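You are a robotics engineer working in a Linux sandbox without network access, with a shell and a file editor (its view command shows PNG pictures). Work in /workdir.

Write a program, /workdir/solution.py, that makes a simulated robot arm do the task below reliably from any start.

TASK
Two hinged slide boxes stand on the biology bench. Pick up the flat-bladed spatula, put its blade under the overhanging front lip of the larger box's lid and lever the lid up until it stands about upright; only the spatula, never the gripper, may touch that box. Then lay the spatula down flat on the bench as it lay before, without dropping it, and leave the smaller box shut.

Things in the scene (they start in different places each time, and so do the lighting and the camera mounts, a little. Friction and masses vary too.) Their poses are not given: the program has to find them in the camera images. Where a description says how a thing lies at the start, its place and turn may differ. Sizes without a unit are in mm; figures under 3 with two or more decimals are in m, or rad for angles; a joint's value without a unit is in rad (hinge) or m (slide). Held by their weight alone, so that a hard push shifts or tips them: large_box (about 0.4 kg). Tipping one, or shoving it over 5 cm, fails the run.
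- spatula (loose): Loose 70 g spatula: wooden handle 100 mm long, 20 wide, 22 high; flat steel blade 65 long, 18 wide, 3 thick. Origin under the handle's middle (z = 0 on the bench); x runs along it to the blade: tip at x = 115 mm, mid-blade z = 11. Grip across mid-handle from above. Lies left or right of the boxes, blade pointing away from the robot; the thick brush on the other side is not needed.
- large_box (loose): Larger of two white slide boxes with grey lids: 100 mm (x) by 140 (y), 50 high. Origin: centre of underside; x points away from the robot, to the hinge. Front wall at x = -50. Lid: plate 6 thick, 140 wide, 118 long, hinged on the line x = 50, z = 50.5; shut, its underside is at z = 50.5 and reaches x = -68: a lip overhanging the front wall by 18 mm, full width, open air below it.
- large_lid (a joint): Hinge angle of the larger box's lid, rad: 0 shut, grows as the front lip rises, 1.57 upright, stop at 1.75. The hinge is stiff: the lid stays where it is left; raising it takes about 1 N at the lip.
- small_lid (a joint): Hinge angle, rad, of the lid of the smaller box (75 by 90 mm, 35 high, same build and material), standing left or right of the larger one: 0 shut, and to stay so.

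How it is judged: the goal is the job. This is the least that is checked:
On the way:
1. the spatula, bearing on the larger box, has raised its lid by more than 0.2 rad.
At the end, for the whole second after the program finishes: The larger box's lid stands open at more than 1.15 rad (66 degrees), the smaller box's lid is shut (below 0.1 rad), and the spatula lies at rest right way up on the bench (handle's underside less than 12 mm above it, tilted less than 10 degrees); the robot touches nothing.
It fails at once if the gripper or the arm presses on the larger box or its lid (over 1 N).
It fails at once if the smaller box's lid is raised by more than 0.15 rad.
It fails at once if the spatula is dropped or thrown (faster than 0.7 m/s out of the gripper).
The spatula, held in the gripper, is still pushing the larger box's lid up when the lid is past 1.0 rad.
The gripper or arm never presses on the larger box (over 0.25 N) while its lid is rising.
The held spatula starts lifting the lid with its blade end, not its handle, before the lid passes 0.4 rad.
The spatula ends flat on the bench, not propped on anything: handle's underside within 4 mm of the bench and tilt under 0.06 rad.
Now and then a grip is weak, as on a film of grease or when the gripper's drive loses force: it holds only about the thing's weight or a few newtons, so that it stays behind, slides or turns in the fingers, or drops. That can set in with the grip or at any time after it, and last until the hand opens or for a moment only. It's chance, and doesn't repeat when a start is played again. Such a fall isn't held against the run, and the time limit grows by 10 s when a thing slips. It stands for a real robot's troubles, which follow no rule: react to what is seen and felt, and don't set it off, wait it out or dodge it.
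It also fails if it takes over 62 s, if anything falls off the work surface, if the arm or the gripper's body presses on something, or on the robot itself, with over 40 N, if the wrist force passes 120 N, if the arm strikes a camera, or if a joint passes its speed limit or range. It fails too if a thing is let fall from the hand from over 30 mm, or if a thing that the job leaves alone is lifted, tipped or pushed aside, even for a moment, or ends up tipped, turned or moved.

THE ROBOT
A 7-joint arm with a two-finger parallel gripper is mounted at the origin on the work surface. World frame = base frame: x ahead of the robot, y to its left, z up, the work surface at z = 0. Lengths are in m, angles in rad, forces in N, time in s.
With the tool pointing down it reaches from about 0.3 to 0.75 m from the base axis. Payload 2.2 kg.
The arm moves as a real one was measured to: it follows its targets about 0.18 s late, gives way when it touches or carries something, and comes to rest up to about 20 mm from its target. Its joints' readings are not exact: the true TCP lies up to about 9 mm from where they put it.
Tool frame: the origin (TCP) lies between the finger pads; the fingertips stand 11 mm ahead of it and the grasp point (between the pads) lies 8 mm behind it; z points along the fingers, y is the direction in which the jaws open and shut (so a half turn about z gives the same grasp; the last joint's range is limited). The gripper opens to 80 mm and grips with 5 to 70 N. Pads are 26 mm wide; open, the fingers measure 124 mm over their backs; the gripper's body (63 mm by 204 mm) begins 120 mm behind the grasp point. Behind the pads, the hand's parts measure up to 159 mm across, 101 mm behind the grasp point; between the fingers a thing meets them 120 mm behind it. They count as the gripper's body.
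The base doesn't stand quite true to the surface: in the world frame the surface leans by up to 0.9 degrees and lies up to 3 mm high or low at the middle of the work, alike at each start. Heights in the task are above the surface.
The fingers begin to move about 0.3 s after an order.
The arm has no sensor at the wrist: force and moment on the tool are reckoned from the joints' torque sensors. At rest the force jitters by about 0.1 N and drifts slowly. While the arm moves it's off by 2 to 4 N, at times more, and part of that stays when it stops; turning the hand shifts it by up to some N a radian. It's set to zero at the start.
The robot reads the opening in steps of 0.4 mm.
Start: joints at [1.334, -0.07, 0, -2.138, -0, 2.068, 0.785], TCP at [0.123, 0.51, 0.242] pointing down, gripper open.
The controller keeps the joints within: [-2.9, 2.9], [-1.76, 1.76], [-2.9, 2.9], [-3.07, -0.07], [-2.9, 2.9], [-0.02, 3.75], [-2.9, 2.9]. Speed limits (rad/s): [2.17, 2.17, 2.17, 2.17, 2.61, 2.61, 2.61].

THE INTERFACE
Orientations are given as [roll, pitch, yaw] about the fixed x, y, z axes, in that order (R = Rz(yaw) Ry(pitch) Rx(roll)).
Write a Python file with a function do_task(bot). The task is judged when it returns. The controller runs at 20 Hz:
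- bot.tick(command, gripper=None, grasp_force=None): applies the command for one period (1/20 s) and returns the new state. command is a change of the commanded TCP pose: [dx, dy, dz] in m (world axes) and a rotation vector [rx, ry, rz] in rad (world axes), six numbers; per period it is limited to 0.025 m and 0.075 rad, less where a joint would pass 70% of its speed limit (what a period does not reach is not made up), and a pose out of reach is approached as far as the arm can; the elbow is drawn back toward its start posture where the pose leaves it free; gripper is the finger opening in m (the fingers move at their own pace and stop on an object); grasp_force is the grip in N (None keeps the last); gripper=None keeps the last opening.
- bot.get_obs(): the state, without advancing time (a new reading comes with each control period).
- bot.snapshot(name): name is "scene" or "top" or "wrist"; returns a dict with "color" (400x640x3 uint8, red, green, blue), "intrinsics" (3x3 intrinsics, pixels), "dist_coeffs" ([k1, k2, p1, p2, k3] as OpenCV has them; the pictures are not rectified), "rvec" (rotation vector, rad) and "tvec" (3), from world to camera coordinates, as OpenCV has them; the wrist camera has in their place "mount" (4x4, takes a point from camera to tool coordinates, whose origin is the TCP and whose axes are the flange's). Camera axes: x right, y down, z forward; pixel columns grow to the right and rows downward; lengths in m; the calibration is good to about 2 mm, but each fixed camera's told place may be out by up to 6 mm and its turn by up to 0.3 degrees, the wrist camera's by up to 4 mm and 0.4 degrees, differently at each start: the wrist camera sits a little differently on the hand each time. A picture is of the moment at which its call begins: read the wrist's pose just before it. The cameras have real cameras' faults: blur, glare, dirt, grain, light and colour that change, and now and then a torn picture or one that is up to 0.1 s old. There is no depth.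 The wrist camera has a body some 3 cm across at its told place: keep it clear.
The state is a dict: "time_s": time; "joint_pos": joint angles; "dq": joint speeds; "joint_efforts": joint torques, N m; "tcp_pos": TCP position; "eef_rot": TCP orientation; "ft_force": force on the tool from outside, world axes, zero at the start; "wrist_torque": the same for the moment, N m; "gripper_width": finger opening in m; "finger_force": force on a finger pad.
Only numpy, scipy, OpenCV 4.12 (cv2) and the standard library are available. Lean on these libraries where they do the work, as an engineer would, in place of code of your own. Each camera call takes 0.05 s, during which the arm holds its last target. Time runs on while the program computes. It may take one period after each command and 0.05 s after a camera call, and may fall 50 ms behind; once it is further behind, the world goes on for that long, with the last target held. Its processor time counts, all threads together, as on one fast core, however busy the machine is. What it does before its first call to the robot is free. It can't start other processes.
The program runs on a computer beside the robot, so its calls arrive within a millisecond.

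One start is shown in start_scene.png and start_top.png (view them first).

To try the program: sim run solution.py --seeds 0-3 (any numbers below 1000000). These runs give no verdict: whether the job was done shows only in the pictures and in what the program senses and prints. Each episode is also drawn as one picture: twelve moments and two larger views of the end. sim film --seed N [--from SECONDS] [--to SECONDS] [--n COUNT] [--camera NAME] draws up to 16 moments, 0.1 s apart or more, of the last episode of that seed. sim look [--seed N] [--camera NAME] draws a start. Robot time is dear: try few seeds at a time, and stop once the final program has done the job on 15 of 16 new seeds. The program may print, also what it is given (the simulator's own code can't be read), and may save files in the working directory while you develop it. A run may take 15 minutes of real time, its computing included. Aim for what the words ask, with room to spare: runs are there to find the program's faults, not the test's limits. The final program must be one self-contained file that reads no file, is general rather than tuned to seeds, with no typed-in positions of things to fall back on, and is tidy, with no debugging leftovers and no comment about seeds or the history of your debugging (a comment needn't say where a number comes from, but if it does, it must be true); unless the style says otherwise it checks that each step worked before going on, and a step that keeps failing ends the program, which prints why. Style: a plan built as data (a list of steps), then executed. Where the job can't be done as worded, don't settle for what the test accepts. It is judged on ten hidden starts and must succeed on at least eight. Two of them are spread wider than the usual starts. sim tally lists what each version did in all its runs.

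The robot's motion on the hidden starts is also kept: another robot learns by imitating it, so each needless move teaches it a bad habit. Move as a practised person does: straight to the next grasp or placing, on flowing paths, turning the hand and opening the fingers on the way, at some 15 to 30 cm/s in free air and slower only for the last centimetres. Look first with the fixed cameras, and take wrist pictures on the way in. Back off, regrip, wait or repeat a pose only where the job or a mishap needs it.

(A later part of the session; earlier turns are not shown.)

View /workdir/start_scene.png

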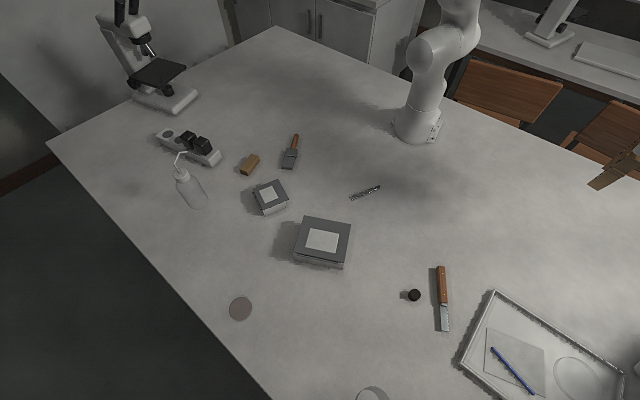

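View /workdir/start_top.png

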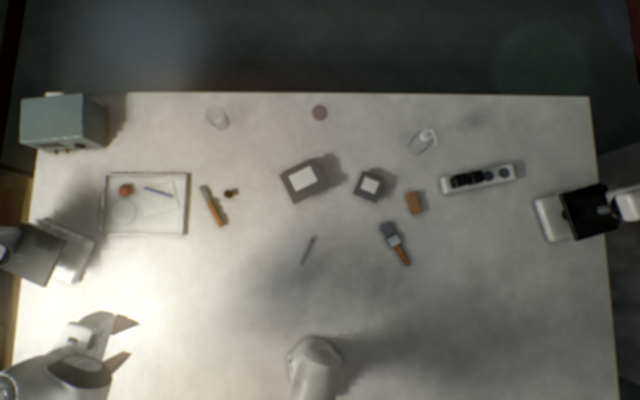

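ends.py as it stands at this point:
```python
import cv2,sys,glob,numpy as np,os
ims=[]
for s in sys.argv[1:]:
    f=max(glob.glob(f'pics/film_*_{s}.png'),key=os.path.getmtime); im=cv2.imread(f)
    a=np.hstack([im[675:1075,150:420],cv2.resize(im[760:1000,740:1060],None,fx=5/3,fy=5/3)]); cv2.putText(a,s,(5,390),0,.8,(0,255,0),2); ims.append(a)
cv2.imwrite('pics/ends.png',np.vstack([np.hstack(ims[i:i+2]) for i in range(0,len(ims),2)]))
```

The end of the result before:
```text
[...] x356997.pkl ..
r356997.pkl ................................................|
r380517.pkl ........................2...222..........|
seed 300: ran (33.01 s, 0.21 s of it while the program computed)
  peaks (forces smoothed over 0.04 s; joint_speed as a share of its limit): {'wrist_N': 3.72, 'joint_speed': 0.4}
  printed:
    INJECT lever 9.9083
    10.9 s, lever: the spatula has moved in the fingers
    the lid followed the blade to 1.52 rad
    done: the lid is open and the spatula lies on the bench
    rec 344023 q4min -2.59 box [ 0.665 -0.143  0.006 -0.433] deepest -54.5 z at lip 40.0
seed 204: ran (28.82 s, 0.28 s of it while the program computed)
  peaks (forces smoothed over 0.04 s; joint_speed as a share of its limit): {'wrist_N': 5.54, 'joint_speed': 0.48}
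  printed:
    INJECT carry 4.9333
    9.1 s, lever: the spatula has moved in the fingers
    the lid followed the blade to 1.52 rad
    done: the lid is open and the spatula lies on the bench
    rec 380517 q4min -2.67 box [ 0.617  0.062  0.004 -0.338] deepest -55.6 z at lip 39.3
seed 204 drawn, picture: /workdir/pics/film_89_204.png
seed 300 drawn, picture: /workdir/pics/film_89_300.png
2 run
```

```bash
cd /workdir && sim film --seed 204 --from 8 --to 17 --n 16 --camera wrist; cp $(ls -t pics/part_*_204.png | head -1) pics/p.png; md5sum solution.py; sim run solution.py --seeds 400-407 2>&1 | grep -v drawn; python3 ends.py 400 401 402 403 404 405 406 407 204 300
```

View /workdir/pics/p.png

View /workdir/pics/ends.png

```text
picture: /workdir/pics/part_12_204.png
7f1cfd8fd5e4b727cd5fdb5f095e4205  solution.py
seed 400: ran (18.41 s, 0.21 s of it while the program computed)
  peaks (forces smoothed over 0.04 s; joint_speed as a share of its limit): {'wrist_N': 2.64, 'joint_speed': 0.4}
  printed:
    the lid followed the blade to 1.54 rad
    done: the lid is open and the spatula lies on the bench
seed 401: ran (19.13 s, 0.18 s of it while the program computed)
  peaks (forces smoothed over 0.04 s; joint_speed as a share of its limit): {'wrist_N': 2.65, 'joint_speed': 0.35}
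  printed:
    the lid followed the blade to 1.50 rad
    done: the lid is open and the spatula lies on the bench
seed 402: ran (18.64 s, 0.19 s of it while the program computed)
  peaks (forces smoothed over 0.04 s; joint_speed as a share of its limit): {'wrist_N': 2.74, 'joint_speed': 0.4}
  printed:
    the lid followed the blade to 1.44 rad
    done: the lid is open and the spatula lies on the bench
seed 403: ran (17.79 s, 0.19 s of it while the program computed)
  peaks (forces smoothed over 0.04 s; joint_speed as a share of its limit): {'wrist_N': 3.98, 'joint_speed': 0.35}
  printed:
    the lid followed the blade to 1.52 rad
    done: the lid is open and the spatula lies on the bench
seed 404: ran (20.63 s, 0.18 s of it while the program computed)
  peaks (forces smoothed over 0.04 s; joint_speed as a share of its limit): {'wrist_N': 2.66, 'joint_speed': 0.35}
  printed:
    the lid followed the blade to 1.52 rad
    done: the lid is open and the spatula lies on the bench
seed 405: ran (17.97 s, 0.27 s of it while the program computed)
  peaks (forces smoothed over 0.04 s; joint_speed as a share of its limit): {'wrist_N': 2.66, 'joint_speed': 0.36}
  printed:
    the lid followed the blade to 1.52 rad
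    done: the lid is open and the spatula lies on the bench
seed 406: ran (18.47 s, 0.17 s of it while the program computed)
  peaks (forces smoothed over 0.04 s; joint_speed as a share of its limit): {'wrist_N': 3.34, 'joint_speed': 0.37}
  printed:
    the lid followed the blade to 1.50 rad
    done: the lid is open and the spatula lies on the bench
seed 407: ran (15.52 s, 0.17 s of it while the program computed)
  peaks (forces smoothed over 0.04 s; joint_speed as a share of its limit): {'wrist_N': 2.73, 'joint_speed': 0.41}
  printed:
    the lid followed the blade to 1.52 rad
    done: the lid is open and the spatula lies on the bench
8 run
```

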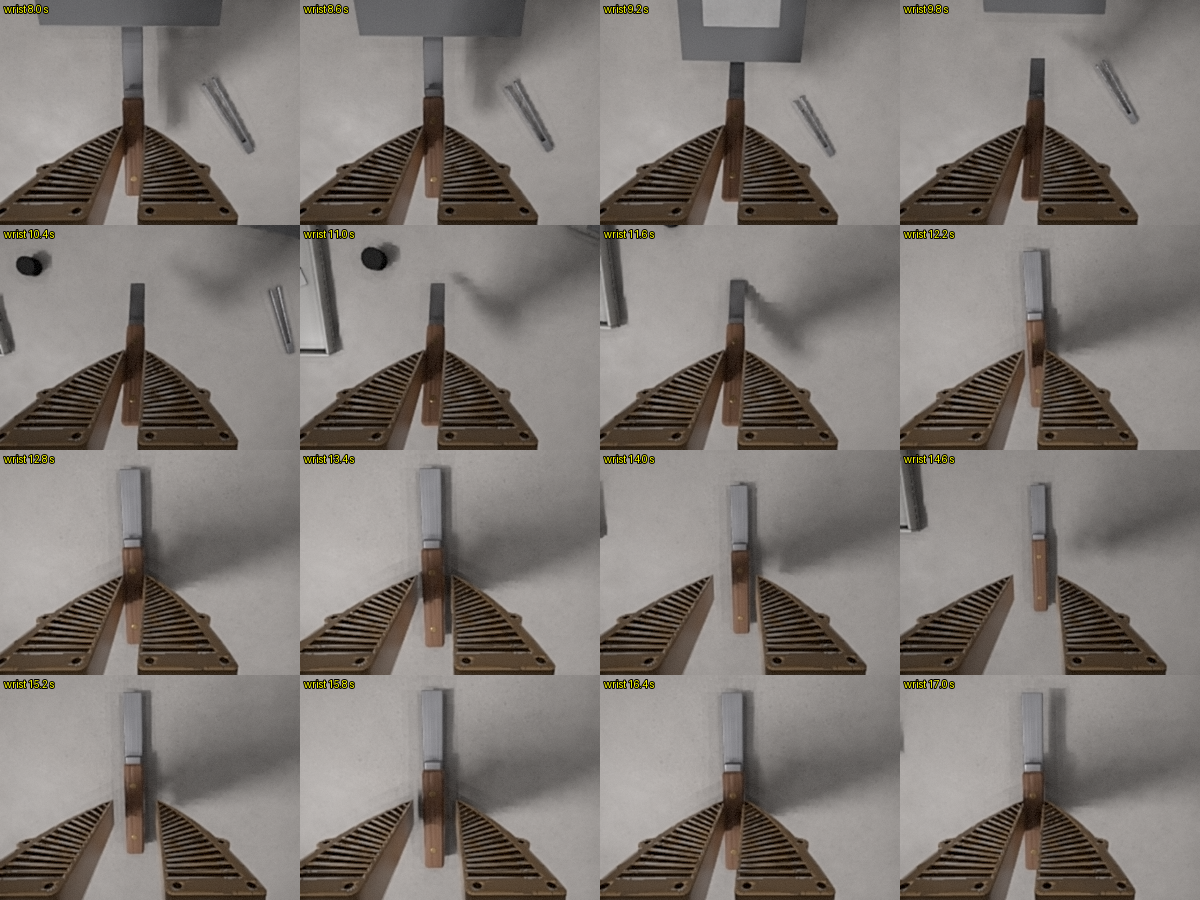

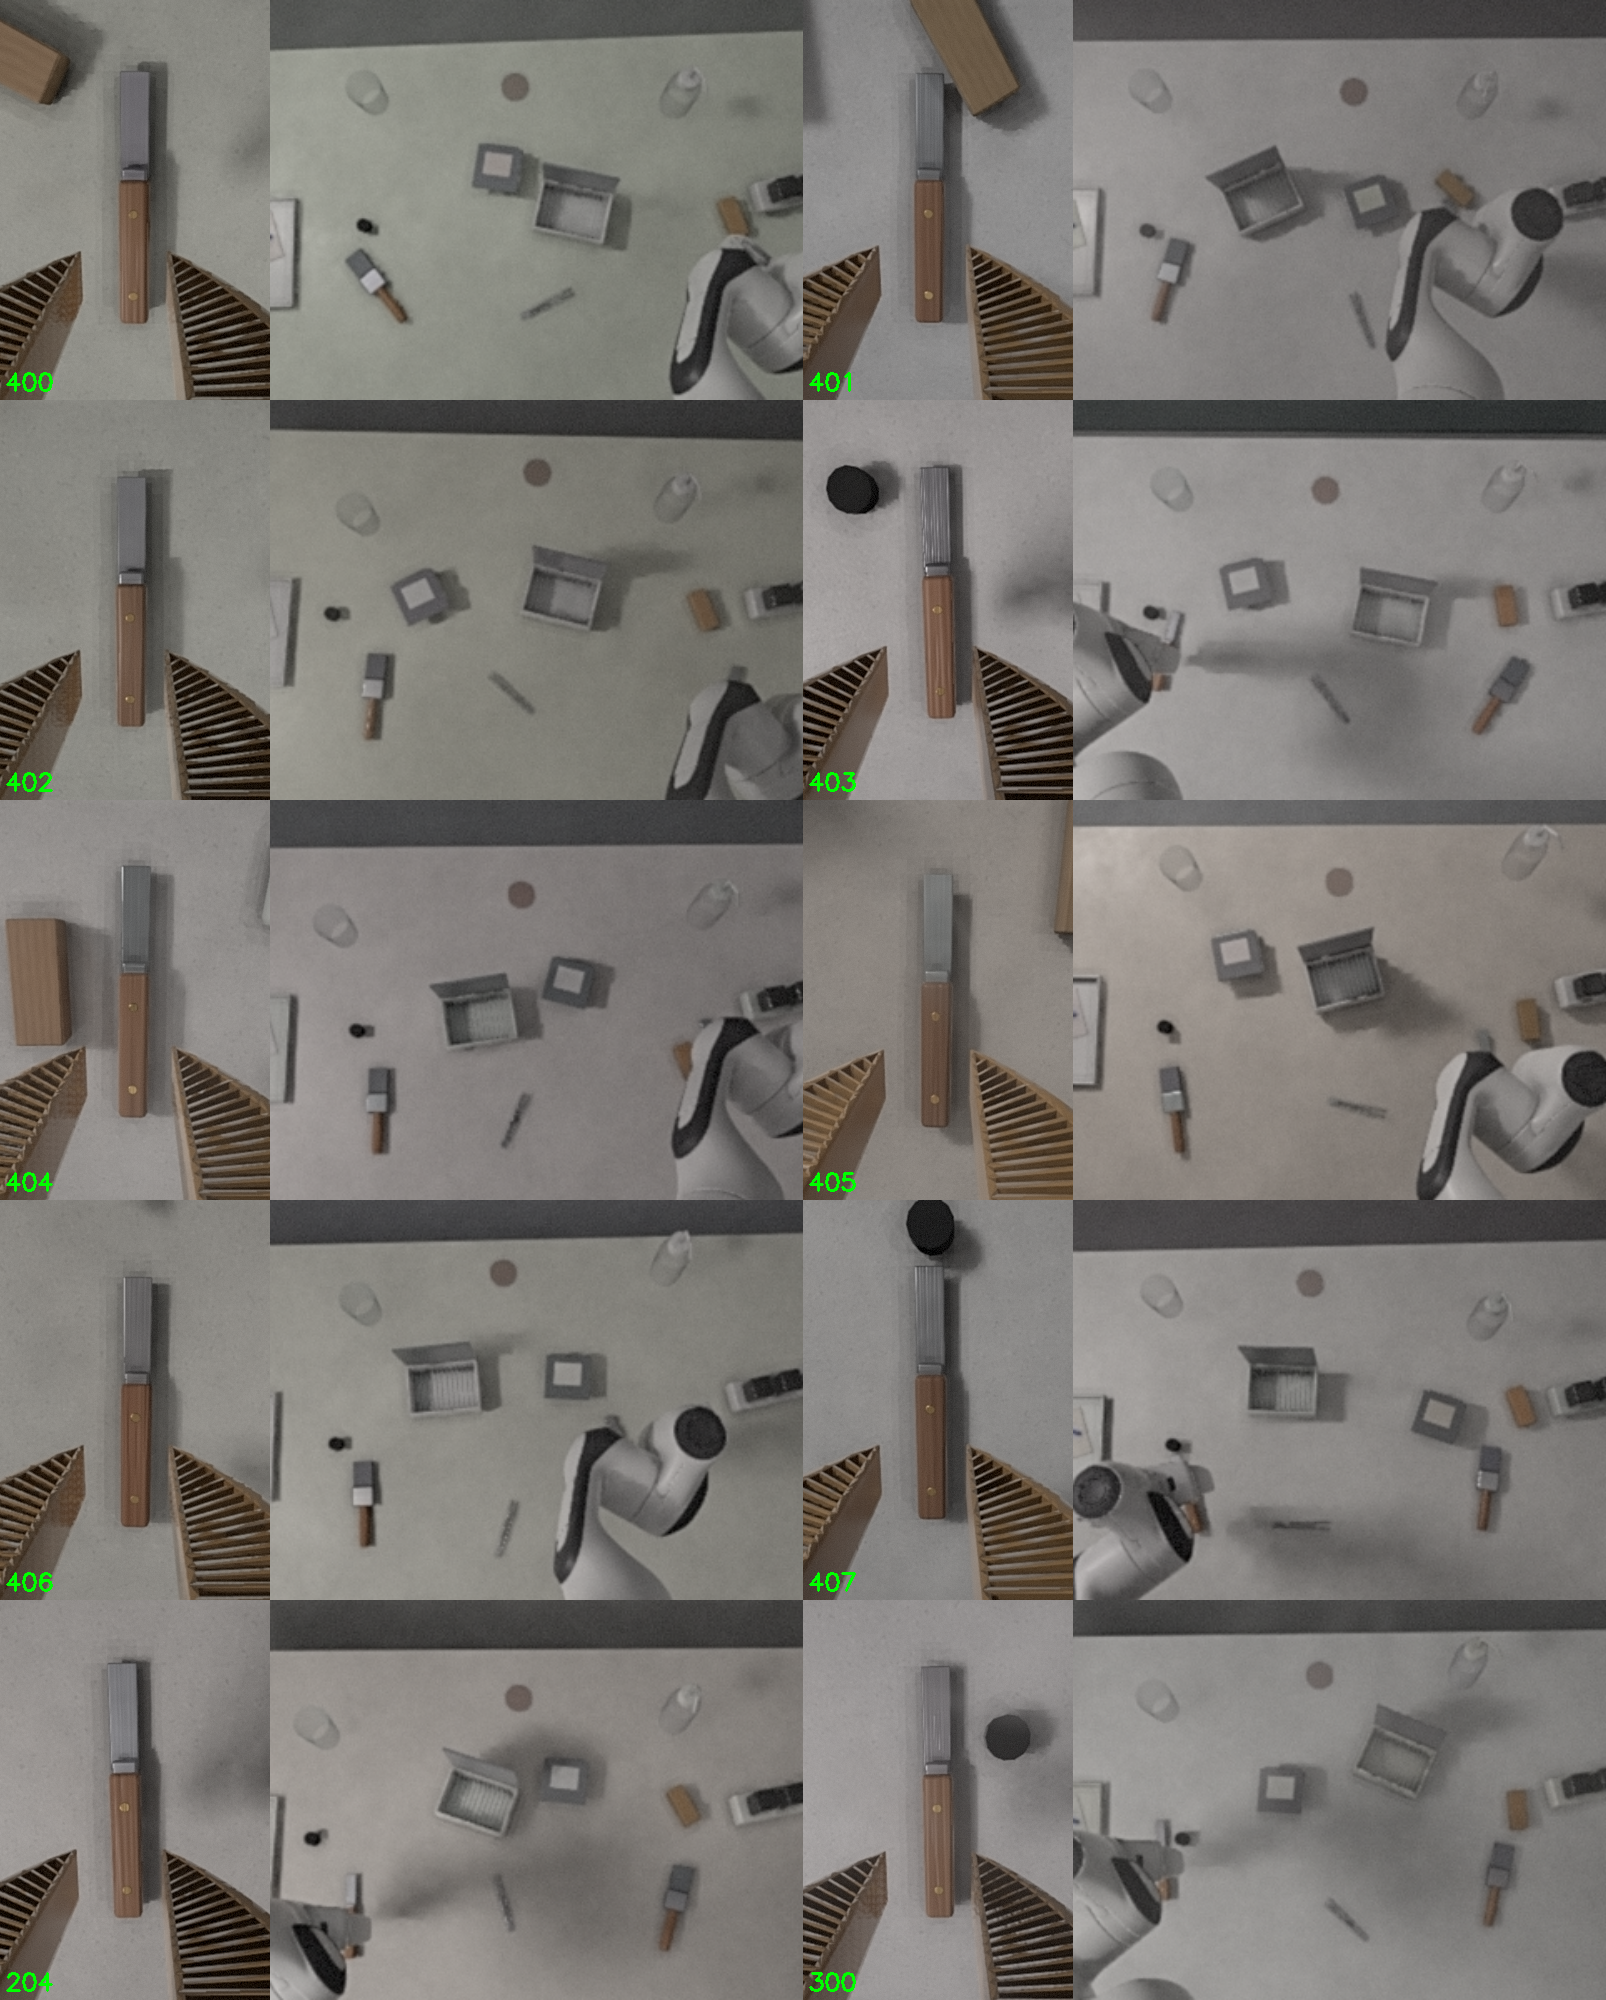

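```bash
cd /workdir && sim run solution.py --seeds 408-415 2>&1 | grep -v drawn; python3 ends.py 408 409 410 411 412 413 414 415
cat > moved.py <<'E'
import cv2,sys,glob,os,numpy as np
ims=[]
for s in sys.argv[1:]:
    im=cv2.imread(max(glob.glob(f'pics/film_*_{s}.png'),key=os.path.getmtime))
    a,b=(cv2.cvtColor(x,cv2.COLOR_BGR2GRAY) for x in (im[0:225,0:300],im[450:675,900:1200]))
    o=cv2.resize(np.dstack([a,a,b])[30:200,30:280],None,fx=1.8,fy=1.8,interpolation=cv2.INTER_CUBIC); o=cv2.convertScaleAbs(o,alpha=1.4); cv2.putText(o,s,(5,295),0,.7,(0,255,0),2); ims.append(o)
cv2.imwrite('pics/moved.png',np.vstack([np.hstack(ims[i:i+4]) for i in range(0,len(ims),4)]))
E
python3 moved.py $(seq 400 415)
sim film --seed 401 --from 4.5 --to 19 --n 16 --camera wrist; cp $(ls -t pics/part_*_401.png | head -1) pics/p.png
```

View /workdir/pics/ends.png

View /workdir/pics/moved.png

View /workdir/pics/p.png

```text
seed 408: ran (20.7 s, 0.2 s of it while the program computed)
  peaks (forces smoothed over 0.04 s; joint_speed as a share of its limit): {'wrist_N': 3.19, 'joint_speed': 0.45}
  printed:
    the lid followed the blade to 1.52 rad
    done: the lid is open and the spatula lies on the bench
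seed 409: ran (15.25 s, 0.2 s of it while the program computed)
  peaks (forces smoothed over 0.04 s; joint_speed as a share of its limit): {'wrist_N': 5.31, 'joint_speed': 0.42}
  printed:
    the lid followed the blade to 1.52 rad
    done: the lid is open and the spatula lies on the bench
seed 410: ran (26.3 s, 0.2 s of it while the program computed)
  peaks (forces smoothed over 0.04 s; joint_speed as a share of its limit): {'wrist_N': 2.53, 'joint_speed': 0.45}
  printed:
    7.8 s, lever: the spatula has moved in the fingers
    the lid followed the blade to 1.50 rad
    done: the lid is open and the spatula lies on the bench
seed 411: ran (19.69 s, 0.19 s of it while the program computed)
  peaks (forces smoothed over 0.04 s; joint_speed as a share of its limit): {'wrist_N': 4.6, 'joint_speed': 0.46}
  printed:
    4.5 s, carry: the fingers have lost their force
    the lid followed the blade to 1.50 rad
    done: the lid is open and the spatula lies on the bench
seed 412: ran (19.93 s, 0.18 s of it while the program computed)
  peaks (forces smoothed over 0.04 s; joint_speed as a share of its limit): {'wrist_N': 2.65, 'joint_speed': 0.37}
  printed:
    the lid followed the blade to 1.50 rad
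    done: the lid is open and the spatula lies on the bench
seed 413: ran (19.44 s, 0.19 s of it while the program computed)
  peaks (forces smoothed over 0.04 s; joint_speed as a share of its limit): {'wrist_N': 2.61, 'joint_speed': 0.41}
  printed:
    the lid followed the blade to 1.48 rad
    done: the lid is open and the spatula lies on the bench
seed 414: ran (20.89 s, 0.19 s of it while the program computed)
  peaks (forces smoothed over 0.04 s; joint_speed as a share of its limit): {'wrist_N': 2.67, 'joint_speed': 0.38}
  printed:
    the lid followed the blade to 1.50 rad
    done: the lid is open and the spatula lies on the bench
seed 415: ran (22.68 s, 0.18 s of it while the program computed)
  peaks (forces smoothed over 0.04 s; joint_speed as a share of its limit): {'wrist_N': 2.68, 'joint_speed': 0.37}
  printed:
    6.0 s, carry: the fingers have lost their force
    the lid followed the blade to 1.52 rad
    done: the lid is open and the spatula lies on the bench
8 run
picture: /workdir/pics/part_13_401.png
```

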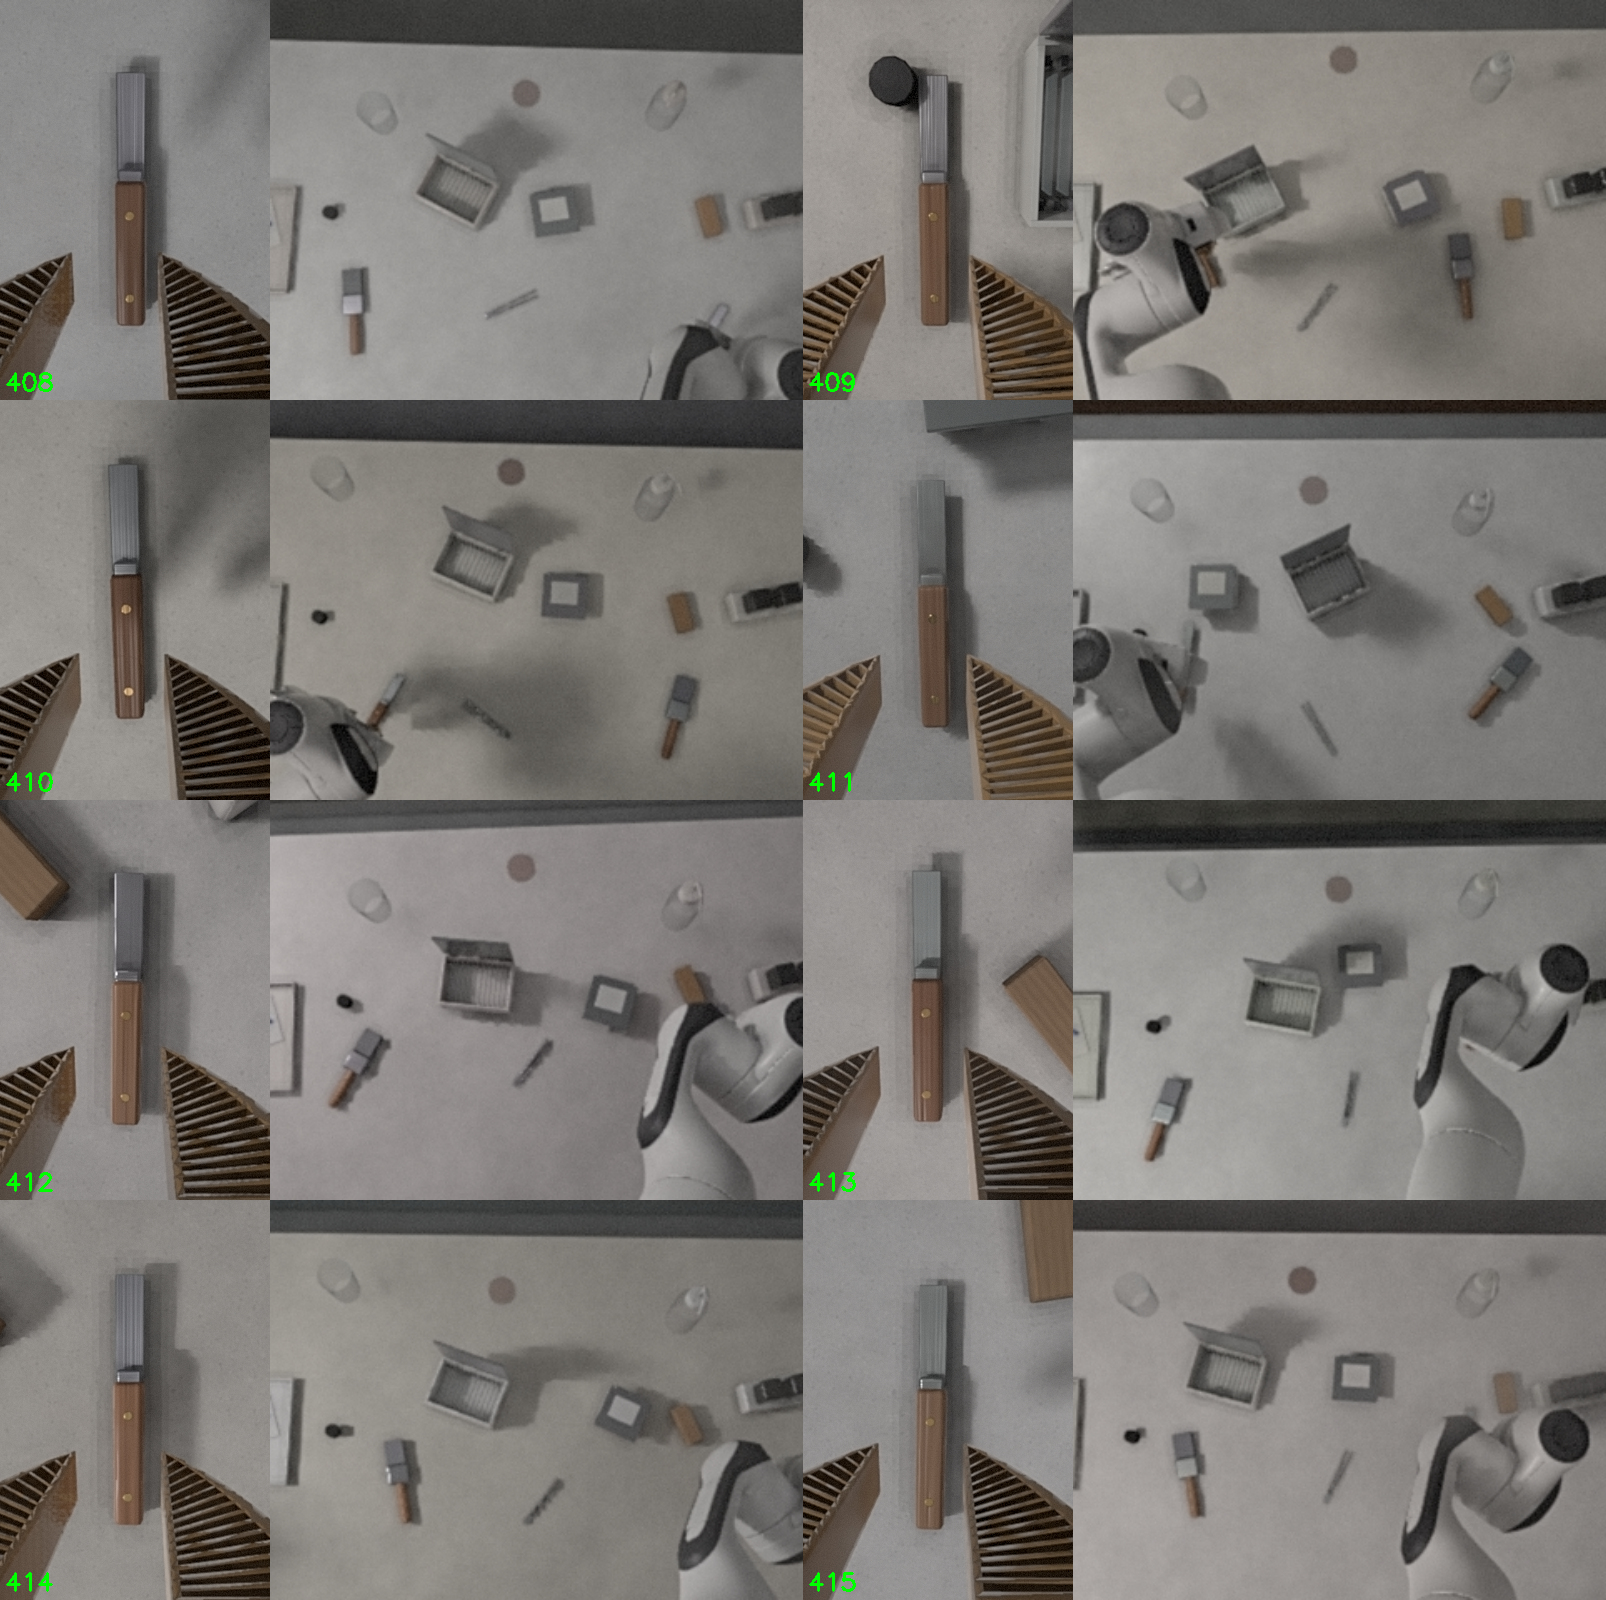

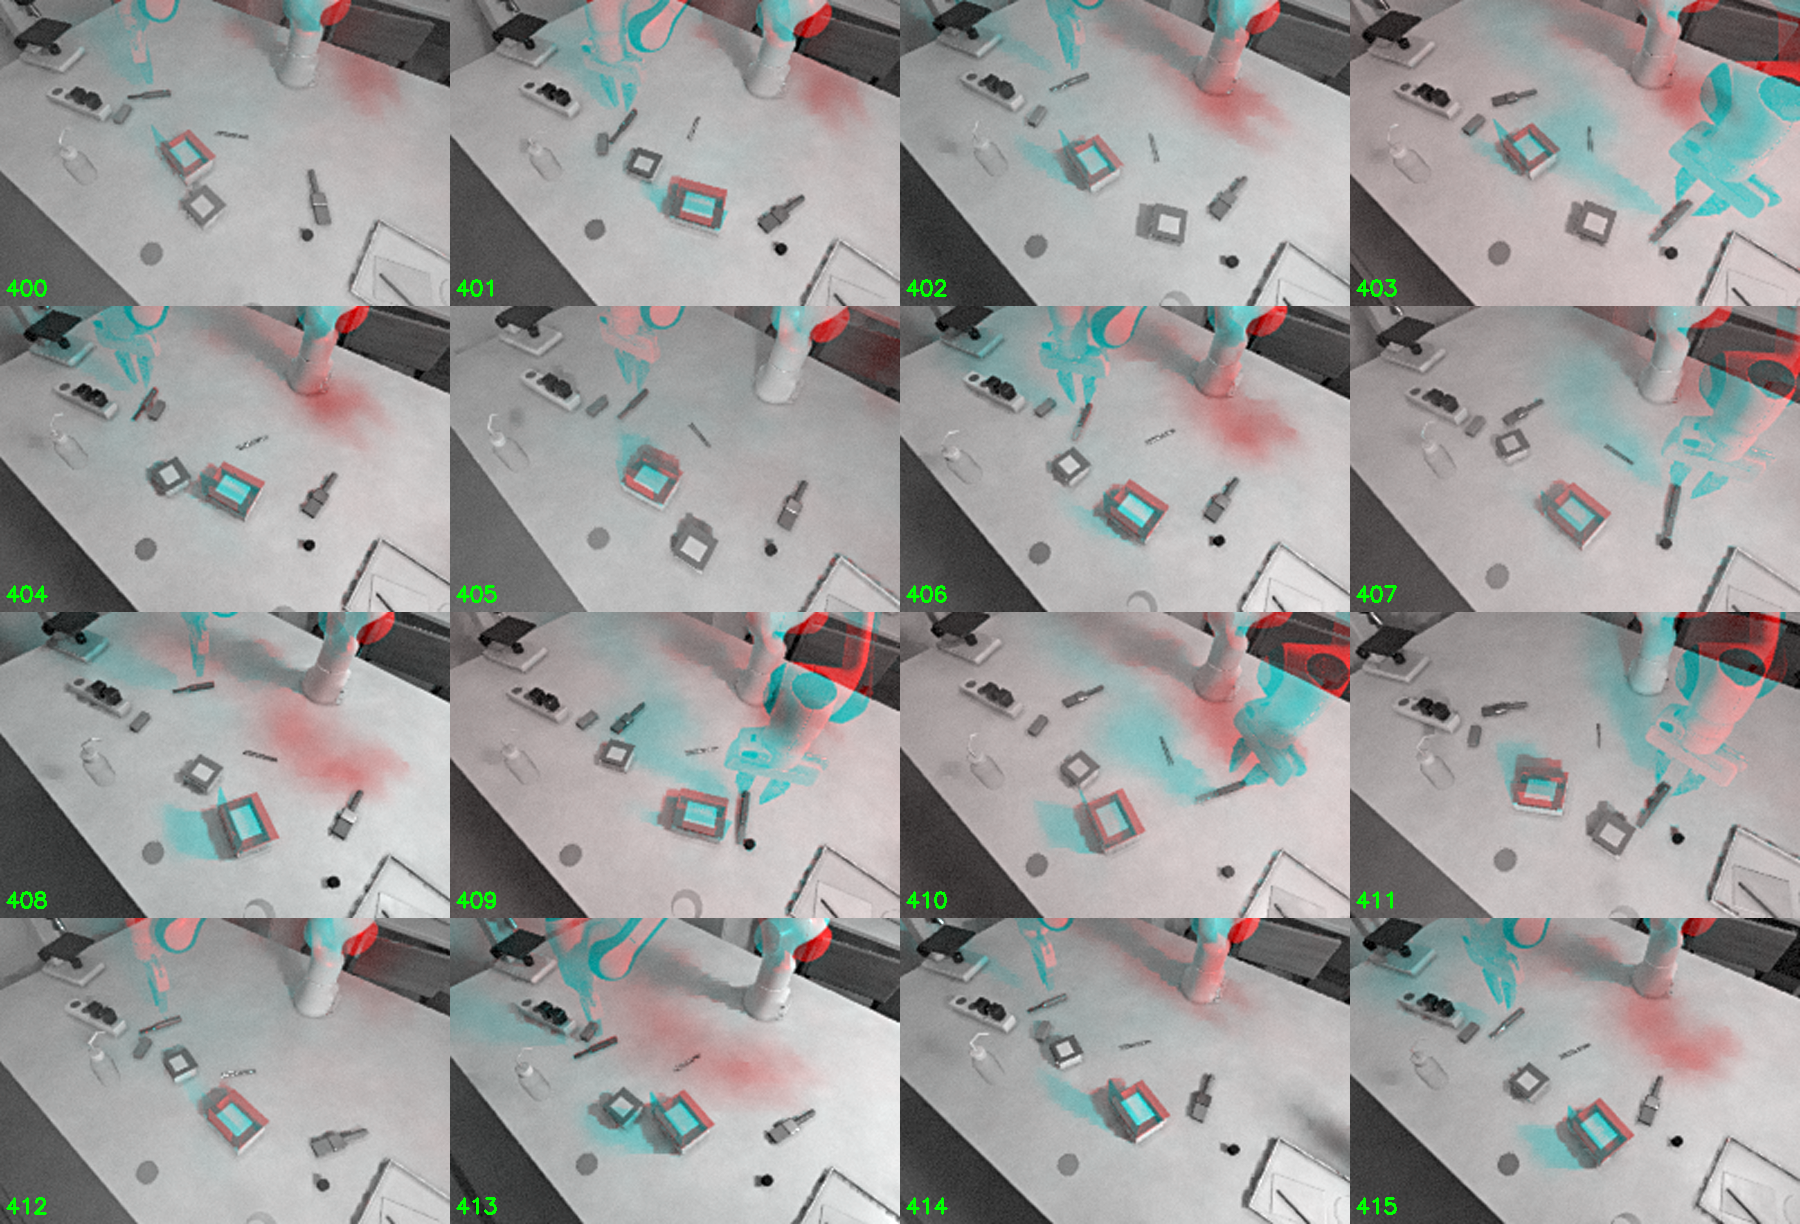

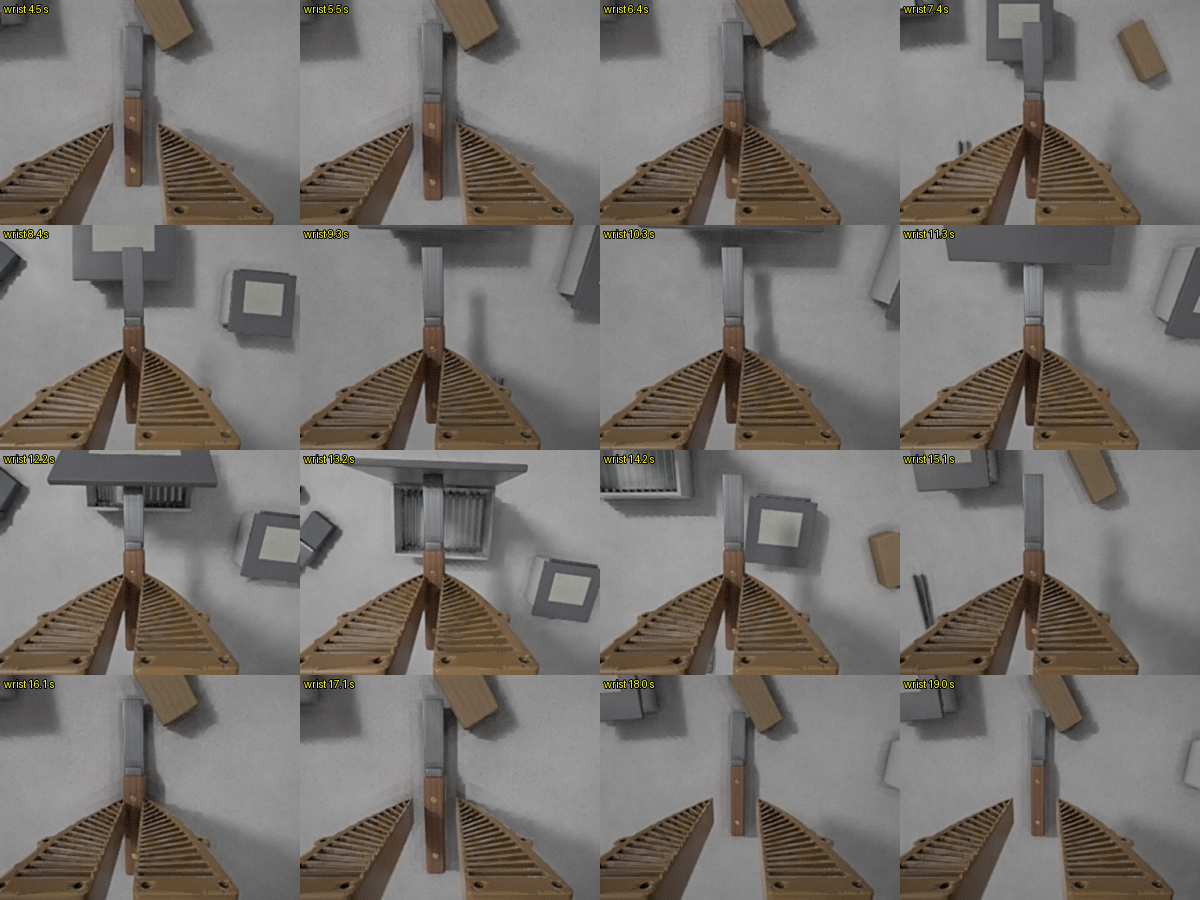

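```bash
cd /workdir && sim film --seed 410 --from 6.3 --to 9.3 --n 16 --camera wrist; cp $(ls -t pics/part_*_410.png | head -1) pics/p.png; sim film --seed 409 --from 2.5 --to 14.5 --n 16 --camera wrist; cp $(ls -t pics/part_*_409.png | head -1) pics/q.png
```

View /workdir/pics/p.png

View /workdir/pics/q.png

```text
picture: /workdir/pics/part_14_410.png
picture: /workdir/pics/part_15_409.png
```

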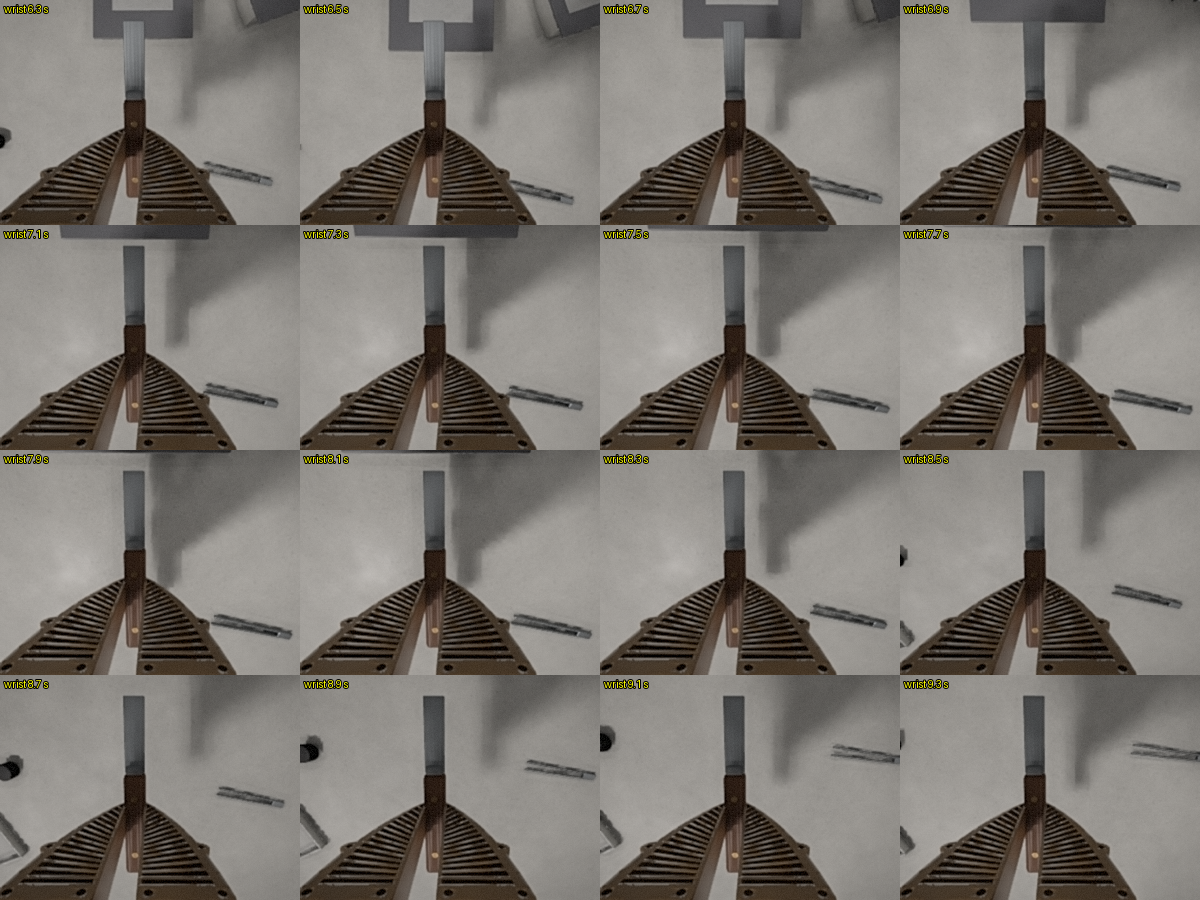

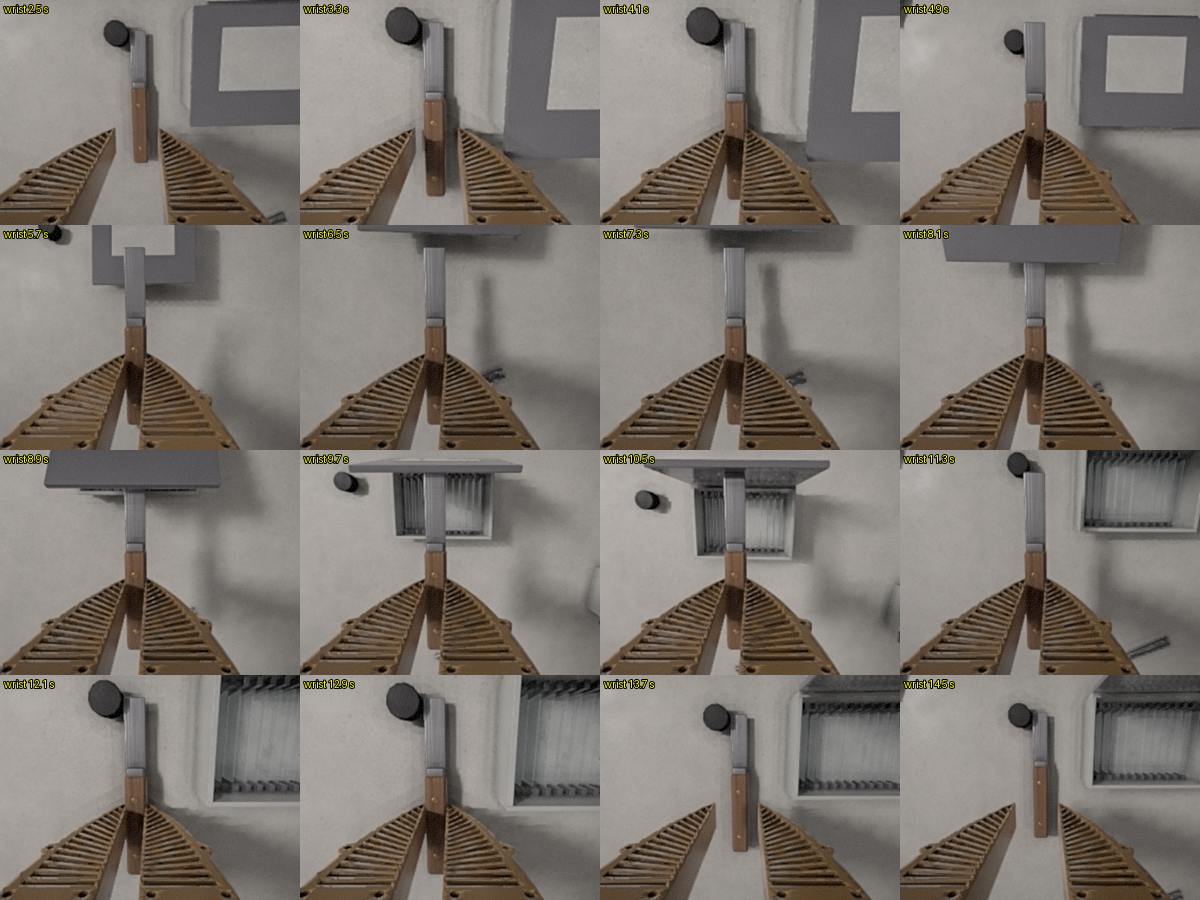

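```bash
cd /workdir && md5sum solution.py && python3 -m py_compile solution.py && grep -nE "open\(|seed|pickle|debug" solution.py; sim tally | tail -12
```

```text
7f1cfd8fd5e4b727cd5fdb5f095e4205  solution.py
version 11, solution.py: 8 runs, on seeds 100-107; peak wrist force 6 N, highest fall 0 mm, largest shift of a thing to be left alone 28 mm
version 12, dev.py: 2 runs, on seeds 101,107; peak wrist force 3 N, highest fall 0 mm, largest shift of a thing to be left alone 0 mm
version 13, dev.py: 3 runs, on seeds 101,103,107; peak wrist force 10 N, highest fall 0 mm, largest shift of a thing to be left alone 0 mm
version 14, dev.py: 2 runs, on seeds 101,103; peak wrist force 3 N, highest fall 0 mm, largest shift of a thing to be left alone 0 mm
version 15, solution.py: 8 runs, on seeds 200-207; peak wrist force 4 N, highest fall 0 mm, largest shift of a thing to be left alone 0 mm
version 16, dev.py: 1 runs, on seeds 202; peak wrist force 3 N, highest fall 0 mm, largest shift of a thing to be left alone 0 mm
version 17, dev.py: 1 runs, on seeds 202; peak wrist force 3 N, highest fall 0 mm, largest shift of a thing to be left alone 0 mm
version 18, dev.py: 2 runs, on seeds 202,204; peak wrist force 5 N, highest fall 0 mm, largest shift of a thing to be left alone 0 mm
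version 19, solution.py: 8 runs, on seeds 300-307; peak wrist force 5 N, highest fall 1 mm, largest shift of a thing to be left alone 0 mm
version 20, dev.py: 1 runs, on seeds 300; peak wrist force 4 N, highest fall 0 mm, largest shift of a thing to be left alone 0 mm
version 21, dev.py: 2 runs, on seeds 204,300; peak wrist force 6 N, highest fall 8 mm, largest shift of a thing to be left alone 0 mm
version 22, solution.py as it stands: 16 runs, on seeds 400-415; peak wrist force 5 N, highest fall 0 mm, largest shift of a thing to be left alone 2 mm
```

```bash
cd /workdir && sim tally --help 2>&1 | head; sim tally | head -14
```

```text
usage: sim tally [-h] [program]

positional arguments:
  program

options:
  -h, --help  show this help message and exit
versions 1-10: 51 runs
version 11, solution.py: 8 runs, on seeds 100-107; peak wrist force 6 N, highest fall 0 mm, largest shift of a thing to be left alone 28 mm
version 12, dev.py: 2 runs, on seeds 101,107; peak wrist force 3 N, highest fall 0 mm, largest shift of a thing to be left alone 0 mm
version 13, dev.py: 3 runs, on seeds 101,103,107; peak wrist force 10 N, highest fall 0 mm, largest shift of a thing to be left alone 0 mm
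version 14, dev.py: 2 runs, on seeds 101,103; peak wrist force 3 N, highest fall 0 mm, largest shift of a thing to be left alone 0 mm
version 15, solution.py: 8 runs, on seeds 200-207; peak wrist force 4 N, highest fall 0 mm, largest shift of a thing to be left alone 0 mm
version 16, dev.py: 1 runs, on seeds 202; peak wrist force 3 N, highest fall 0 mm, largest shift of a thing to be left alone 0 mm
version 17, dev.py: 1 runs, on seeds 202; peak wrist force 3 N, highest fall 0 mm, largest shift of a thing to be left alone 0 mm
version 18, dev.py: 2 runs, on seeds 202,204; peak wrist force 5 N, highest fall 0 mm, largest shift of a thing to be left alone 0 mm
version 19, solution.py: 8 runs, on seeds 300-307; peak wrist force 5 N, highest fall 1 mm, largest shift of a thing to be left alone 0 mm
version 20, dev.py: 1 runs, on seeds 300; peak wrist force 4 N, highest fall 0 mm, largest shift of a thing to be left alone 0 mm
version 21, dev.py: 2 runs, on seeds 204,300; peak wrist force 6 N, highest fall 8 mm, largest shift of a thing to be left alone 0 mm
version 22, solution.py as it stands: 16 runs, on seeds 400-415; peak wrist force 5 N, highest fall 0 mm, largest shift of a thing to be left alone 2 mm
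```

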